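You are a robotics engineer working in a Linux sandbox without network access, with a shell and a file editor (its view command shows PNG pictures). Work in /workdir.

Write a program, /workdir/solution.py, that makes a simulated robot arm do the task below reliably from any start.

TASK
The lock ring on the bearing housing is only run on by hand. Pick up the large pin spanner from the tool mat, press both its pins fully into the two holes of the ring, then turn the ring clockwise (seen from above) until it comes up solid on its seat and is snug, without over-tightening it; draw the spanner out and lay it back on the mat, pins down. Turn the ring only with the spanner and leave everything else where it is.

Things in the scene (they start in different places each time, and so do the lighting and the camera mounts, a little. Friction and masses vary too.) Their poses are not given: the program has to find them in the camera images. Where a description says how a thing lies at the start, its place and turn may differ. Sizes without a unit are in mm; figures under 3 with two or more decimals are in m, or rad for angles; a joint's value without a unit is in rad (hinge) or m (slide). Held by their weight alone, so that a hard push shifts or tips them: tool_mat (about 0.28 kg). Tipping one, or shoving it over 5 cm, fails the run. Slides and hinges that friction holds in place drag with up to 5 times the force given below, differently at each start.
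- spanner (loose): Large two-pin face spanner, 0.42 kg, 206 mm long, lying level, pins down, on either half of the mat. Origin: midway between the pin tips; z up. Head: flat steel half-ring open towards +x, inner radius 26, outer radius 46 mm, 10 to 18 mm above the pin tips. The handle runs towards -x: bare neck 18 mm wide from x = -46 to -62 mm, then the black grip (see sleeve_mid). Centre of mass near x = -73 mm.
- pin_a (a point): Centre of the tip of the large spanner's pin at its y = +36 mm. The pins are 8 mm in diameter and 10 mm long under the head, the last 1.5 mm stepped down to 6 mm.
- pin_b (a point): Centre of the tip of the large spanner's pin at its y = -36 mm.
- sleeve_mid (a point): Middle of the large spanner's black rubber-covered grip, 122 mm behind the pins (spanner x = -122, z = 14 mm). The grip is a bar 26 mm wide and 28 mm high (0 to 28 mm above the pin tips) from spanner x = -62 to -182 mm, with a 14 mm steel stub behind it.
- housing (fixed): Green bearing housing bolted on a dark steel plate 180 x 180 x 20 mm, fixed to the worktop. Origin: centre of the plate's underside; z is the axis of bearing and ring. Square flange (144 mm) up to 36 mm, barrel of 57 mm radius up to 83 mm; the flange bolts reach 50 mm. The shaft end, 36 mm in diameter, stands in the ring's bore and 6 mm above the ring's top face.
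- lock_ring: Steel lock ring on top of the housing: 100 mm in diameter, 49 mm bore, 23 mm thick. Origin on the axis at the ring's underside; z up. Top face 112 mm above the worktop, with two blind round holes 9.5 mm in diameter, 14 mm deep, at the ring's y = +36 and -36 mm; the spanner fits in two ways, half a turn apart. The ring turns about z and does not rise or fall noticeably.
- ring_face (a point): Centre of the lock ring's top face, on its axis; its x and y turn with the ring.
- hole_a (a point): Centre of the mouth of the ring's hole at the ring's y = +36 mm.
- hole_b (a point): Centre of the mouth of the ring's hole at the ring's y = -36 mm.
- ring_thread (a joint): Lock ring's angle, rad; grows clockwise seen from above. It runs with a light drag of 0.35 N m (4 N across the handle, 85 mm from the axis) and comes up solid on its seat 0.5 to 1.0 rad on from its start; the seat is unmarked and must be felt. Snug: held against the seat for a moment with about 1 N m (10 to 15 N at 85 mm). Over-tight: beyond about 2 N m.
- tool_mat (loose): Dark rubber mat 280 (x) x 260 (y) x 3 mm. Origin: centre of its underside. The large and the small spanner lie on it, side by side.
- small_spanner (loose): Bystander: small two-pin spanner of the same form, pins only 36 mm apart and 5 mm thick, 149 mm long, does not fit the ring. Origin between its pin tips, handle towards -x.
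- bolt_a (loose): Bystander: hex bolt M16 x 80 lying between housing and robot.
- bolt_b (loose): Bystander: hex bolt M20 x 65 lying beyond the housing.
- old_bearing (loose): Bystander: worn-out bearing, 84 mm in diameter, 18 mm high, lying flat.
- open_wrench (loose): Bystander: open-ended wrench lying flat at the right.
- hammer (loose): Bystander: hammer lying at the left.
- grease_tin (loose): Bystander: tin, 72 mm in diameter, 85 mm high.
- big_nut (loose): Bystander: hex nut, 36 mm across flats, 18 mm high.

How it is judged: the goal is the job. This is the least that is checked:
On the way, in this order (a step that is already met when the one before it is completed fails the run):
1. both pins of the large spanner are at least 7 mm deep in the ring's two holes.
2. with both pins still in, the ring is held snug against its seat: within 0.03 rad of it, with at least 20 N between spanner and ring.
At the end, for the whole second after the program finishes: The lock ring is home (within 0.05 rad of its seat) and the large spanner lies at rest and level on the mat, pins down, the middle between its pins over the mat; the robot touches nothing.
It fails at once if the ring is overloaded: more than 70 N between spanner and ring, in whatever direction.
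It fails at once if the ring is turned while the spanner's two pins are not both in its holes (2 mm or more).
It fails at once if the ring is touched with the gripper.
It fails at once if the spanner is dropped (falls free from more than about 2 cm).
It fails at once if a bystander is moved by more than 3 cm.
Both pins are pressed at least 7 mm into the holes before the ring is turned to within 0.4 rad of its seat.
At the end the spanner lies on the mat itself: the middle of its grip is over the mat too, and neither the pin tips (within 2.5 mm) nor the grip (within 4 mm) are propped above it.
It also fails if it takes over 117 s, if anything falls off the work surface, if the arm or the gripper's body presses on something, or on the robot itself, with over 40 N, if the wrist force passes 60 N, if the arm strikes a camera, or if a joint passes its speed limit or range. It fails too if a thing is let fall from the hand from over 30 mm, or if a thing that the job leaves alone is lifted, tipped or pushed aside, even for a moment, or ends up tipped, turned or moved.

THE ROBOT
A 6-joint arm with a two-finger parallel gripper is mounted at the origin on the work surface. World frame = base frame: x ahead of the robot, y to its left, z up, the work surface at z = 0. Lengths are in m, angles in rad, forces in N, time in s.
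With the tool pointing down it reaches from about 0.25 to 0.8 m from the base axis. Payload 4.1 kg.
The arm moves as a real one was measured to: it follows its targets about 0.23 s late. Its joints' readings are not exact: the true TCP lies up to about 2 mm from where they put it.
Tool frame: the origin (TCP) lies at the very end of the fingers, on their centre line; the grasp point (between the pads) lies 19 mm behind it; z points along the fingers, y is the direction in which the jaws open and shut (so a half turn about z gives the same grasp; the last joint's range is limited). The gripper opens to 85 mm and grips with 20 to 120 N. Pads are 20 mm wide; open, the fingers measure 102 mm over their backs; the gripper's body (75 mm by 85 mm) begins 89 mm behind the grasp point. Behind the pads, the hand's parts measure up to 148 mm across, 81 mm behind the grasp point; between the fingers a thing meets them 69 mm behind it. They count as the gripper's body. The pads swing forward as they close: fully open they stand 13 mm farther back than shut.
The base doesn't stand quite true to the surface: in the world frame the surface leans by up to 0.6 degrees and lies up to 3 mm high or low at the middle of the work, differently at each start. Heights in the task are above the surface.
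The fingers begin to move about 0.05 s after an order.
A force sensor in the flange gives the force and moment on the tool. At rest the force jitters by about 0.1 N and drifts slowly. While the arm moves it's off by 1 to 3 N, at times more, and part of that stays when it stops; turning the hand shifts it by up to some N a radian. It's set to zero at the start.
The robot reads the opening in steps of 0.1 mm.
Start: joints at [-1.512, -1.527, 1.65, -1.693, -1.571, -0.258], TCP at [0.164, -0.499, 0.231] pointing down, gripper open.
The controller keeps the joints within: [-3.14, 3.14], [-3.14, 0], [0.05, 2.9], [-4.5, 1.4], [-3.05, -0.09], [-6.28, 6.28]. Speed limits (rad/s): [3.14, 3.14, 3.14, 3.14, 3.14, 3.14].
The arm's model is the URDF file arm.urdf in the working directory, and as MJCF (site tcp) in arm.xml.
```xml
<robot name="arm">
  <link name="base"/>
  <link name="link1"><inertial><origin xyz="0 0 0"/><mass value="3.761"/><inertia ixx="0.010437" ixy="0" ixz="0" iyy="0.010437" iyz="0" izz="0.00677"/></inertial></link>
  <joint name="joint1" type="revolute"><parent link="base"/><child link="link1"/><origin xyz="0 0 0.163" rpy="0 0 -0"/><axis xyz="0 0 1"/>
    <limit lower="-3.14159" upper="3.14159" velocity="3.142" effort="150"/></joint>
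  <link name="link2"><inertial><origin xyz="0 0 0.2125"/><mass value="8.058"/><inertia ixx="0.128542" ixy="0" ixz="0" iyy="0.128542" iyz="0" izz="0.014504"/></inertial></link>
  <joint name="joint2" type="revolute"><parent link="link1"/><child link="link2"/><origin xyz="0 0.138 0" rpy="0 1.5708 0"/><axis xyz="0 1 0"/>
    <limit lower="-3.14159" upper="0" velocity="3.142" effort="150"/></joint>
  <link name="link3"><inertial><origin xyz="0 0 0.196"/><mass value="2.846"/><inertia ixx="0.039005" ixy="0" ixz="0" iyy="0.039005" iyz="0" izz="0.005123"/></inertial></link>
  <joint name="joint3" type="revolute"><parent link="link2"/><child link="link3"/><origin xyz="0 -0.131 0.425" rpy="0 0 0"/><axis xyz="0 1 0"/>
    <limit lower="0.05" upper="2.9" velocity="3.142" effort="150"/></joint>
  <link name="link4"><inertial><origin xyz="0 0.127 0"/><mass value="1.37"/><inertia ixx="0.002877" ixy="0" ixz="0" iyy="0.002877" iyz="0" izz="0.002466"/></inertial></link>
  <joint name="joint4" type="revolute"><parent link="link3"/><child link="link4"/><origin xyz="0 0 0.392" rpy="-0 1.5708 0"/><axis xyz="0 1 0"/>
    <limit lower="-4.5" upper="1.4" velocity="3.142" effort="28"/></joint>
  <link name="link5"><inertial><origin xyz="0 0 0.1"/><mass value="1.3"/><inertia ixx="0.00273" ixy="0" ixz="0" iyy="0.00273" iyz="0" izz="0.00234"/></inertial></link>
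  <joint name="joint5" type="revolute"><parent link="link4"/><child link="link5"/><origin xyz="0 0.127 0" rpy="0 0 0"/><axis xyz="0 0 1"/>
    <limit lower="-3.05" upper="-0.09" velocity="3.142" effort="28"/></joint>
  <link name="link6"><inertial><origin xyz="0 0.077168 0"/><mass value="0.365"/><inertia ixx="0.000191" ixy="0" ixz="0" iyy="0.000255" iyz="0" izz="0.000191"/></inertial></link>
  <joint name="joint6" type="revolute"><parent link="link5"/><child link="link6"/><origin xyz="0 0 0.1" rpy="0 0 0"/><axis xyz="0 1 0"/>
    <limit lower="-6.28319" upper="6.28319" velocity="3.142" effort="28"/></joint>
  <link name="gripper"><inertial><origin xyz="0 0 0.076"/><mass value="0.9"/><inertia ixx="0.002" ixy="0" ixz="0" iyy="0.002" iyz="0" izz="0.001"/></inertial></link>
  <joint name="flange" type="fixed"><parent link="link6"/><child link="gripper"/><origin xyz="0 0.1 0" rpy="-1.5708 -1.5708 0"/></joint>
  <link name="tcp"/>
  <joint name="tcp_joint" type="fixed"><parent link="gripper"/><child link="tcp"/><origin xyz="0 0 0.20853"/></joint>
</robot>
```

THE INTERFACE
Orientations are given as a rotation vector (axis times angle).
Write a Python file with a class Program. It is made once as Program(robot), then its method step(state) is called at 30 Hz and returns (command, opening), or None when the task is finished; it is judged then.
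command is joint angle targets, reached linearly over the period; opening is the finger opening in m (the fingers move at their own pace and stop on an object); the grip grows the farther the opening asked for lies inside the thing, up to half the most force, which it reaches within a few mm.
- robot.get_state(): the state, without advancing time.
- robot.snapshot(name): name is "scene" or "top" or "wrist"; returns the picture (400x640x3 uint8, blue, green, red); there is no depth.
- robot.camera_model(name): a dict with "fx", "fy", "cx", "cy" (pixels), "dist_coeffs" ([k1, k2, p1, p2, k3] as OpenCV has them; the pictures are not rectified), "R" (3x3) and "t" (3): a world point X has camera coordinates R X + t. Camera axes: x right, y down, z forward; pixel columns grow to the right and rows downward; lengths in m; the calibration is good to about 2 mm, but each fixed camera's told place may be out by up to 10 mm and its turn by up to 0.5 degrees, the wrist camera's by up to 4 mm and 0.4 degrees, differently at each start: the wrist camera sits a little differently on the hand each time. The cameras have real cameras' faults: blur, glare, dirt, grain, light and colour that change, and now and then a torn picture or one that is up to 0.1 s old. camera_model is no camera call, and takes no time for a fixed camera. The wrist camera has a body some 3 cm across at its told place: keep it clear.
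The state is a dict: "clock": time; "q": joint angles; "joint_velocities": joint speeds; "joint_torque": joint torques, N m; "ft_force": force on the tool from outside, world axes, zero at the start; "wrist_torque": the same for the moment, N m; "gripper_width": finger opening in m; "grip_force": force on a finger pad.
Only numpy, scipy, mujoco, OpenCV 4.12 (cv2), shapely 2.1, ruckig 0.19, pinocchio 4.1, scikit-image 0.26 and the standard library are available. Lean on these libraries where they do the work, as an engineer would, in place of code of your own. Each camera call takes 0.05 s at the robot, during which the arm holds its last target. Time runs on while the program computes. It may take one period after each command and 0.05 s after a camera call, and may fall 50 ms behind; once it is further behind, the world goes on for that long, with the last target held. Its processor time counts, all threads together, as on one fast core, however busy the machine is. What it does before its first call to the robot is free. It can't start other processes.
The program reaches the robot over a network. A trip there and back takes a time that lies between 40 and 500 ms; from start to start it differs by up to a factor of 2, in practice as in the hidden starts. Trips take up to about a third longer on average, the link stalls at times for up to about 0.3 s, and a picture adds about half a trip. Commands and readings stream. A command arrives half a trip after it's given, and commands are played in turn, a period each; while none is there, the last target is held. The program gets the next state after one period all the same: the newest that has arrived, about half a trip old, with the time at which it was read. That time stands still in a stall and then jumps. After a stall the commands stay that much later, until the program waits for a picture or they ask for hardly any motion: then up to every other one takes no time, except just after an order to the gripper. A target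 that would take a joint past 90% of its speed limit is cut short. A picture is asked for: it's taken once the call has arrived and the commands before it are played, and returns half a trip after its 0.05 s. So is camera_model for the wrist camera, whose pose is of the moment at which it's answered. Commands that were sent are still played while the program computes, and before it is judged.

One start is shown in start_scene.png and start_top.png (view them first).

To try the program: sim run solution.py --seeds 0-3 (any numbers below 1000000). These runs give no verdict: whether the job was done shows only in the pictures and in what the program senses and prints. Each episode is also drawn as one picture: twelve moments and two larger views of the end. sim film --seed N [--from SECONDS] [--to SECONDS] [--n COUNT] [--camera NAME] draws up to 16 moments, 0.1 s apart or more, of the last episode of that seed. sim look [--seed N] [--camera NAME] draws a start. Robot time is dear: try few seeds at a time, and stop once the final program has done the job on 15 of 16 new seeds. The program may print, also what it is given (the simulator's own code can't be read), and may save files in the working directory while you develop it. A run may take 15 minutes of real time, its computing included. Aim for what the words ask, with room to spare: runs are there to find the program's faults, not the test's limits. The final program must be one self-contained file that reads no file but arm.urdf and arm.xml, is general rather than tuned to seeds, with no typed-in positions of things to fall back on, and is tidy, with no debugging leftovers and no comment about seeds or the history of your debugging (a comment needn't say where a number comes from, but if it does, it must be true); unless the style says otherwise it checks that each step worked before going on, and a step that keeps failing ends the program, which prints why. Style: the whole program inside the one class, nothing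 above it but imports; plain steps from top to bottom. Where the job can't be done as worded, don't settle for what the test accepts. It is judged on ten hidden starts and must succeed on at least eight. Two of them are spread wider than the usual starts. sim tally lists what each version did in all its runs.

View /workdir/start_scene.png

View /workdir/start_top.png

```bash
cd /workdir; ls -la; cat arm.xml; sim --help; sim run --help; sim look --help; sim film --help; nproc; which python python3
```

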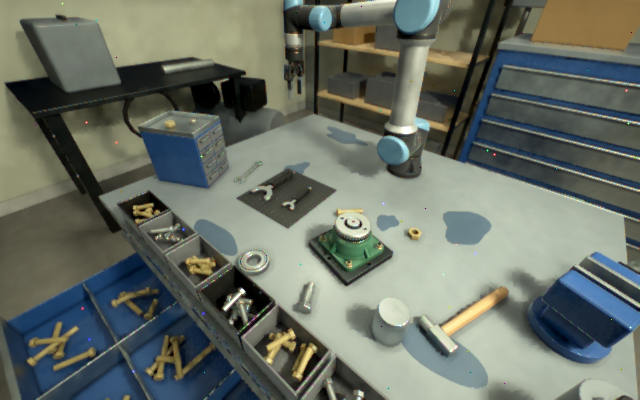

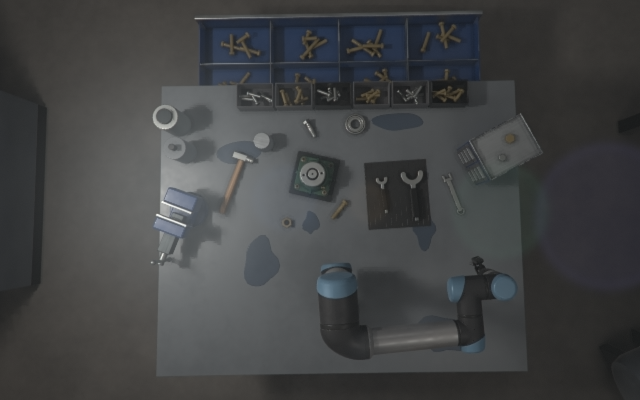

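```text
total 576
drwxr-xr-x  3 agent agent   4096 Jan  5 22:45 .
drwxr-xr-x 23 root  root    4096 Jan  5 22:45 ..
-rw-r--r--  1 agent agent   2854 Jan  1  1970 arm.urdf
-rw-r--r--  1 agent agent   1909 Jan  1  1970 arm.xml
drwxr-xr-x  2 agent agent   4096 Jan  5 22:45 pics
-rw-r--r--  1 agent agent 339204 Jan  1  1970 start_scene.png
-rw-r--r--  1 agent agent 227463 Jan  1  1970 start_top.png
<mujoco model="arm">
  <compiler angle="radian" eulerseq="XYZ"/>
  <worldbody>
    <body name="link1" pos="0 0 0.163" euler="0 0 -0">
      <joint name="joint1" axis="0 0 1" range="-3.14159 3.14159" armature="2.92"/>
      <inertial pos="0 0 0" mass="3.761" fullinertia="0.010437 0.010437 0.00677 0 0 0"/>
      <body name="link2" pos="0 0.138 0" euler="0 1.5708 0">
        <joint name="joint2" axis="0 1 0" range="-3.14159 0" armature="2.92"/>
        <inertial pos="0 0 0.2125" mass="8.058" fullinertia="0.128542 0.128542 0.014504 0 0 0"/>
        <body name="link3" pos="0 -0.131 0.425" euler="0 0 0">
          <joint name="joint3" axis="0 1 0" range="0.05 2.9" armature="2.59"/>
          <inertial pos="0 0 0.196" mass="2.846" fullinertia="0.039005 0.039005 0.005123 0 0 0"/>
          <body name="link4" pos="0 0 0.392" euler="-0 1.5708 0">
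            <joint name="joint4" axis="0 1 0" range="-4.5 1.4" armature="0.303"/>
            <inertial pos="0 0.127 0" mass="1.37" fullinertia="0.002877 0.002877 0.002466 0 0 0"/>
            <body name="link5" pos="0 0.127 0" euler="0 0 0">
              <joint name="joint5" axis="0 0 1" range="-3.05 -0.09" armature="0.298"/>
              <inertial pos="0 0 0.1" mass="1.3" fullinertia="0.00273 0.00273 0.00234 0 0 0"/>
              <body name="link6" pos="0 0 0.1" euler="0 0 0">
                <joint name="joint6" axis="0 1 0" range="-6.28319 6.28319" armature="0.292"/>
                <inertial pos="0 0.077168 0" mass="0.365" fullinertia="0.000191 0.000255 0.000191 0 0 0"/>
                <body name="gripper" pos="0 0.1 0" euler="-1.5708 -1.5708 0">
                  <inertial pos="0 0 0.076" mass="0.9" diaginertia="0.002 0.002 0.001"/>
                  <site name="tcp" pos="0 0 0.20853"/>
                </body>
              </body>
            </body>
          </body>
        </body>
      </body>
    </body>
  </worldbody>
</mujoco>usage: sim [-h] {run,look,film,tally} ...

positional arguments:
  {run,look,film,tally}

options:
  -h, --help            show this help message and exit
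usage: sim run [-h] [--seeds SEEDS] [--film] program

positional arguments:
  program

options:
  -h, --help     show this help message and exit
  --seeds SEEDS
  --film
usage: sim look [-h] [--seed SEED] [--camera CAMERA]

options:
  -h, --help       show this help message and exit
  --seed SEED
  --camera CAMERA
usage: sim film [-h] [--seed SEED] [--from START] [--to STOP] [--n N]
                [--camera CAMERA]

options:
  -h, --help       show this help message and exit
  --seed SEED
  --from START
  --to STOP
  --n N
  --camera CAMERA
4
/bin/python
/bin/python3
```

```bash
cd /workdir; for s in 1 2 3 4 5 6; do sim look --seed $s --camera top; done; sim look --seed 1 --camera wrist; ls pics; sim tally; python -c "import cv2,mujoco,scipy,ruckig,pinocchio,skimage;print(cv2.__version__)"; python -c "import matplotlib"
```

```text
picture: /workdir/pics/look_1.png
picture: /workdir/pics/look_2.png
picture: /workdir/pics/look_3.png
picture: /workdir/pics/look_4.png
picture: /workdir/pics/look_5.png
picture: /workdir/pics/look_6.png
picture: /workdir/pics/look_7.png
look_1.png
look_2.png
look_3.png
look_4.png
look_5.png
look_6.png
look_7.png
no runs yet
4.12.0
Traceback (most recent call last):
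  File "<string>", line 1, in <module>
    import matplotlib
ModuleNotFoundError: No module named 'matplotlib'
```

```bash
cd /workdir; python -c "
import cv2,numpy as np
im=[cv2.imread(f'pics/look_{i}.png') for i in range(1,7)]
print(im[0].shape)
cv2.imwrite('/tmp/m.png',np.vstack([np.hstack(im[i:i+2]) for i in (0,2,4)]))"
```

View /tmp/m.png

View /workdir/pics/look_7.png

```text
(400, 640, 3)
```

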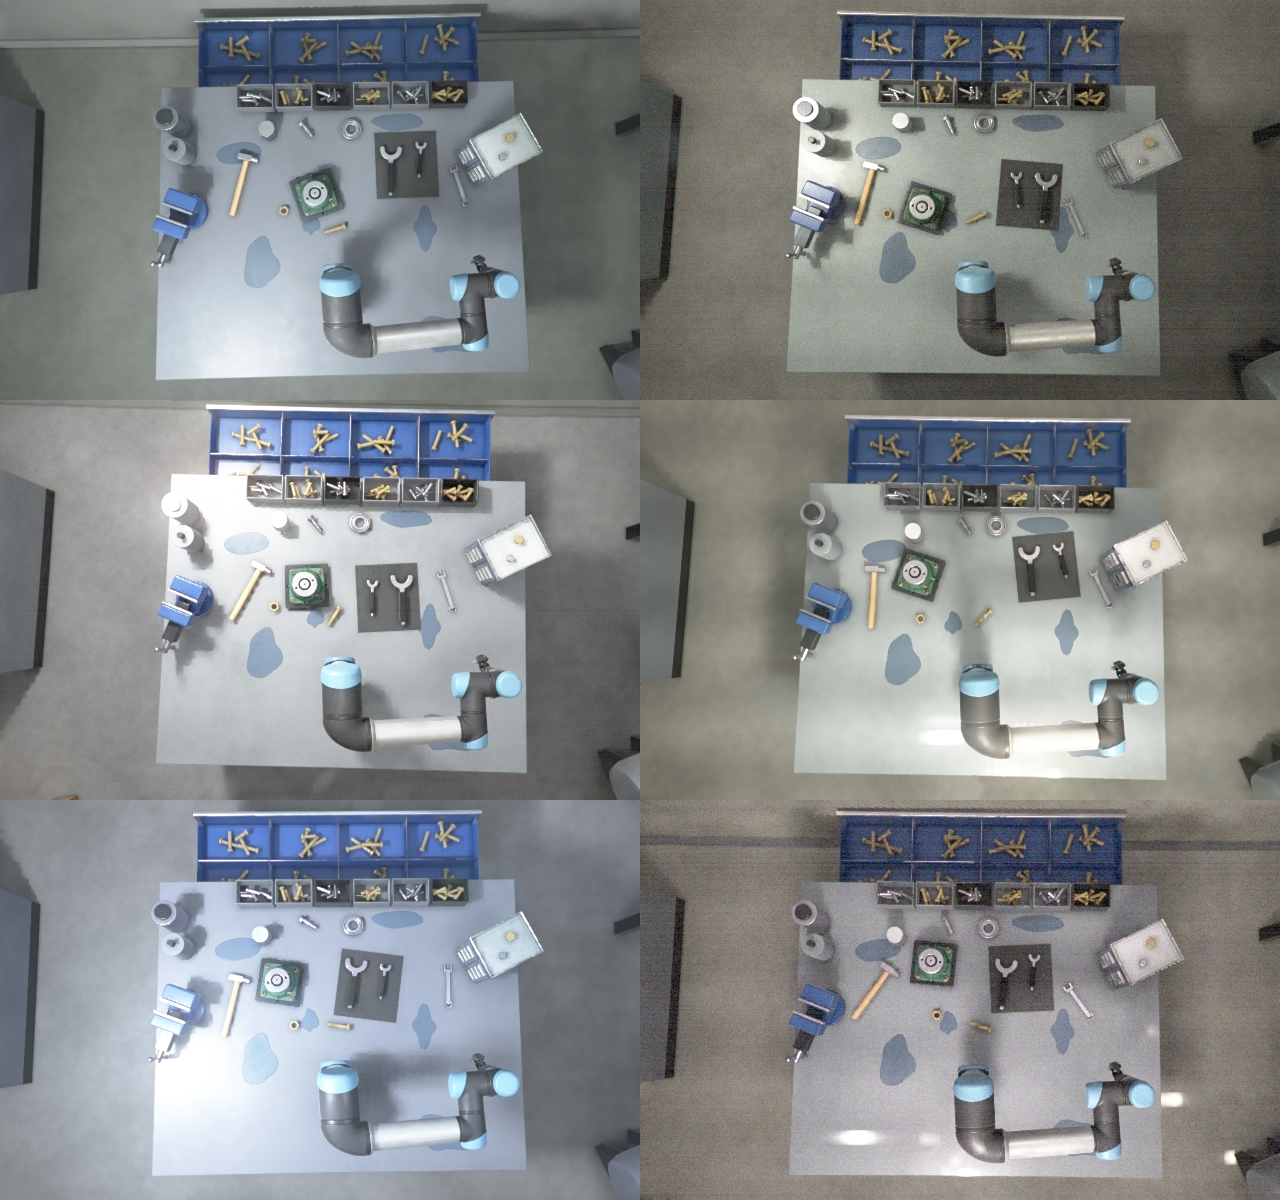

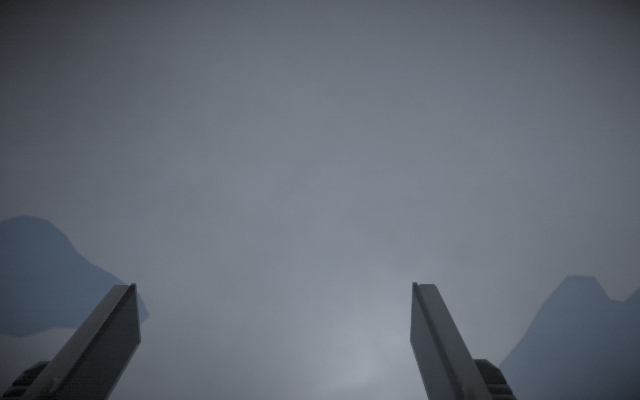

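```bash
cd /workdir; mkdir -p d; cat > probe0.py <<'E'
import numpy as np, cv2, pickle, time, os
class Program:
    def __init__(s, robot):
        s.r=robot
    def step(s, st):
        r=s.r; d={}
        np.set_printoptions(precision=4,suppress=True)
        for n in ['top','scene','wrist']:
            t0=r.get_state()['clock']
            ims=[r.snapshot(n) for _ in range(3 if n=='top' else 1)]
            t1=r.get_state()['clock']
            d[n]=(ims,r.camera_model(n))
            print(n,t0,t1,r.get_state()['clock'])
        d['st']=st
        k=int(abs(d['top'][1]['t'][0])*1e7)
        print(k)
        pickle.dump(d,open(f'd/p0_{k}.pkl','wb'))
        return None
E
time sim run probe0.py --seeds 0-11; ls d; python -c "
import pickle,glob,numpy as np
np.set_printoptions(precision=4,suppress=True)
for f in sorted(glob.glob('d/p0*'))[:2]:
    d=pickle.load(open(f,'rb'))
    for n in ['top','scene','wrist']: print(n,d[n][1])
    print(d['st'])
"
```

```text
seed 0: ran (3.73 s)
  peaks (forces smoothed over 0.04 s; joint_speed as a share of its limit): {'wrist_N': 0.03, 'joint_speed': 0.0}
  printed:
    top 0.0 1.15 1.15
    scene 1.15 1.575 1.575
    wrist 1.575 2.0333 2.3
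    478527
seed 1: ran (3.22 s)
  peaks (forces smoothed over 0.04 s; joint_speed as a share of its limit): {'wrist_N': 0.03, 'joint_speed': 0.0}
  printed:
    top 0.0 0.875 0.875
    scene 0.875 1.2167 1.2167
    wrist 1.2167 1.6083 1.8
    206577
seed 2: ran (4.13 s)
  peaks (forces smoothed over 0.04 s; joint_speed as a share of its limit): {'wrist_N': 0.02, 'joint_speed': 0.0}
  printed:
    top 0.0 1.2833 1.2833
    scene 1.2833 1.8167 1.8167
    wrist 1.8167 2.3333 2.6917
    590090
seed 3: ran (3.83 s)
  peaks (forces smoothed over 0.04 s; joint_speed as a share of its limit): {'wrist_N': 0.02, 'joint_speed': 0.0}
  printed:
    top 0.0 1.1167 1.1167
    scene 1.1167 1.625 1.625
    wrist 1.625 2.0917 2.3833
    470961
seed 4: ran (3.94 s)
  peaks (forces smoothed over 0.04 s; joint_speed as a share of its limit): {'wrist_N': 0.03, 'joint_speed': 0.0}
  printed:
    top 0.0 1.275 1.275
    scene 1.275 1.7833 1.7833
    wrist 1.7833 2.1917 2.5083
    332639
seed 5: ran (3.36 s)
  peaks (forces smoothed over 0.04 s; joint_speed as a share of its limit): {'wrist_N': 0.03, 'joint_speed': 0.0}
  printed:
    top 0.0 1.0833 1.0833
    scene 1.0833 1.4167 1.4167
    wrist 1.4167 1.7083 1.9583
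    420150
seed 6: ran (4.22 s)
  peaks (forces smoothed over 0.04 s; joint_speed as a share of its limit): {'wrist_N': 0.03, 'joint_speed': 0.0}
  printed:
    top 0.0 1.525 1.525
    scene 1.525 2.0083 2.0083
    wrist 2.0083 2.4583 2.7667
    658677
seed 7: ran (3.52 s)
  peaks (forces smoothed over 0.04 s; joint_speed as a share of its limit): {'wrist_N': 0.02, 'joint_speed': 0.0}
  printed:
    top 0.0 1.0583 1.0583
    scene 1.0583 1.5167 1.5167
    wrist 1.5167 1.8667 2.1167
    456226
seed 8: ran (3.98 s)
  peaks (forces smoothed over 0.04 s; joint_speed as a share of its limit): {'wrist_N': 0.02, 'joint_speed': 0.0}
  printed:
    top 0.0 1.3083 1.3083
    scene 1.3083 1.725 1.725
    wrist 1.725 2.1167 2.55
    795611
seed 9: ran (3.25 s)
  peaks (forces smoothed over 0.04 s; joint_speed as a share of its limit): {'wrist_N': 0.03, 'joint_speed': 0.0}
  printed:
    top 0.0 0.925 0.925
    scene 0.925 1.275 1.275
    wrist 1.275 1.65 1.8417
    309117
seed 10: ran (4.3 s)
  peaks (forces smoothed over 0.04 s; joint_speed as a share of its limit): {'wrist_N': 0.02, 'joint_speed': 0.0}
  printed:
    top 0.0 1.3917 1.3917
    scene 1.3917 1.9333 1.9333
    wrist 1.9333 2.475 2.825
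    609543
seed 11: ran (3.44 s)
  peaks (forces smoothed over 0.04 s; joint_speed as a share of its limit): {'wrist_N': 0.02, 'joint_speed': 0.0}
  printed:
    top 0.0 1.075 1.075
    scene 1.075 1.475 1.475
    wrist 1.475 1.8083 1.9917
    300530
12 run
p0_206577.pkl
p0_300530.pkl
p0_309117.pkl
p0_332639.pkl
p0_420150.pkl
p0_456226.pkl
p0_470961.pkl
p0_478527.pkl
p0_590090.pkl
p0_609543.pkl
p0_658677.pkl
p0_795611.pkl
top {'fx': 489.2, 'fy': 489.2, 'cx': 350.7, 'cy': 183.2, 'dist_coeffs': array([0.0271, 0.    , 0.    , 0.    , 0.    ]), 'R': array([[-0.0204, -0.9998, -0.0052],
       [-0.996 ,  0.0207, -0.0869],
       [ 0.087 ,  0.0034, -0.9962]]), 't': array([-0.0207,  0.5089,  1.9981])}
scene {'fx': 273.29629629629625, 'fy': 273.29629629629625, 'cx': 319.5, 'cy': 199.5, 'dist_coeffs': array([-0.0058,  0.0002,  0.    ,  0.    ,  0.    ]), 'R': array([[-0.6011,  0.7991,  0.0115],
       [ 0.5004,  0.3876, -0.7742],
       [-0.6231, -0.4596, -0.6329]]), 't': array([ 0.3287, -0.1791,  1.1758])}
wrist {'fx': 605.5, 'fy': 605.5, 'cx': 315.6, 'cy': 208.2, 'dist_coeffs': array([0.0188, 0.    , 0.    , 0.    , 0.    ]), 'R': array([[-0.9504, -0.3111, -0.0002],
       [-0.2998,  0.9156,  0.2679],
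       [-0.0832,  0.2546, -0.9635]]), 't': array([-0.0086,  0.4703,  0.566 ])}
{'clock': 0.0, 'q': array([-1.5121, -1.5271,  1.6496, -1.6932, -1.5708, -0.2581]), 'joint_velocities': array([-0.0005,  0.0007, -0.0023, -0.0001,  0.0033,  0.0023]), 'joint_torque': array([  0.233 , -24.8731, -22.9434,  -2.526 ,   0.0416,   0.0173]), 'ft_force': array([0., 0., 0.]), 'wrist_torque': array([0.0052, 0.0034, 0.0019]), 'grip_force': 0.0, 'gripper_width': 0.08535}
top {'fx': 489.2, 'fy': 489.2, 'cx': 350.7, 'cy': 183.2, 'dist_coeffs': array([0.0271, 0.    , 0.    , 0.    , 0.    ]), 'R': array([[-0.0051, -1.    , -0.0049],
       [-0.9956,  0.0056, -0.0939],
       [ 0.0939,  0.0044, -0.9956]]), 't': array([-0.0301,  0.5061,  2.0029])}
scene {'fx': 273.29629629629625, 'fy': 273.29629629629625, 'cx': 319.5, 'cy': 199.5, 'dist_coeffs': array([-0.0058,  0.0002,  0.    ,  0.    ,  0.    ]), 'R': array([[-0.6418,  0.7668, -0.0023],
       [ 0.4867,  0.405 , -0.774 ],
       [-0.5926, -0.4979, -0.6332]]), 't': array([ 0.346 , -0.1598,  1.1839])}
wrist {'fx': 605.5, 'fy': 605.5, 'cx': 315.6, 'cy': 208.2, 'dist_coeffs': array([0.0188, 0.    , 0.    , 0.    , 0.    ]), 'R': array([[-0.9504, -0.3111, -0.0002],
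       [-0.2998,  0.9156,  0.2679],
       [-0.0832,  0.2546, -0.9635]]), 't': array([-0.0086,  0.4703,  0.566 ])}
{'clock': 0.0, 'q': array([-1.5121, -1.5271,  1.6496, -1.6932, -1.5708, -0.2581]), 'joint_velocities': array([ 0.0011, -0.0005, -0.0026, -0.0022, -0.0003, -0.0007]), 'joint_torque': array([ -0.0313, -25.0527, -22.9688,  -2.4831,   0.0099,  -0.0396]), 'ft_force': array([0., 0., 0.]), 'wrist_torque': array([ 0.0028, -0.0052, -0.0046]), 'grip_force': 0.0, 'gripper_width': 0.08535}

real	0m23.818s
user	0m0.022s
sys	0m0.009s
```

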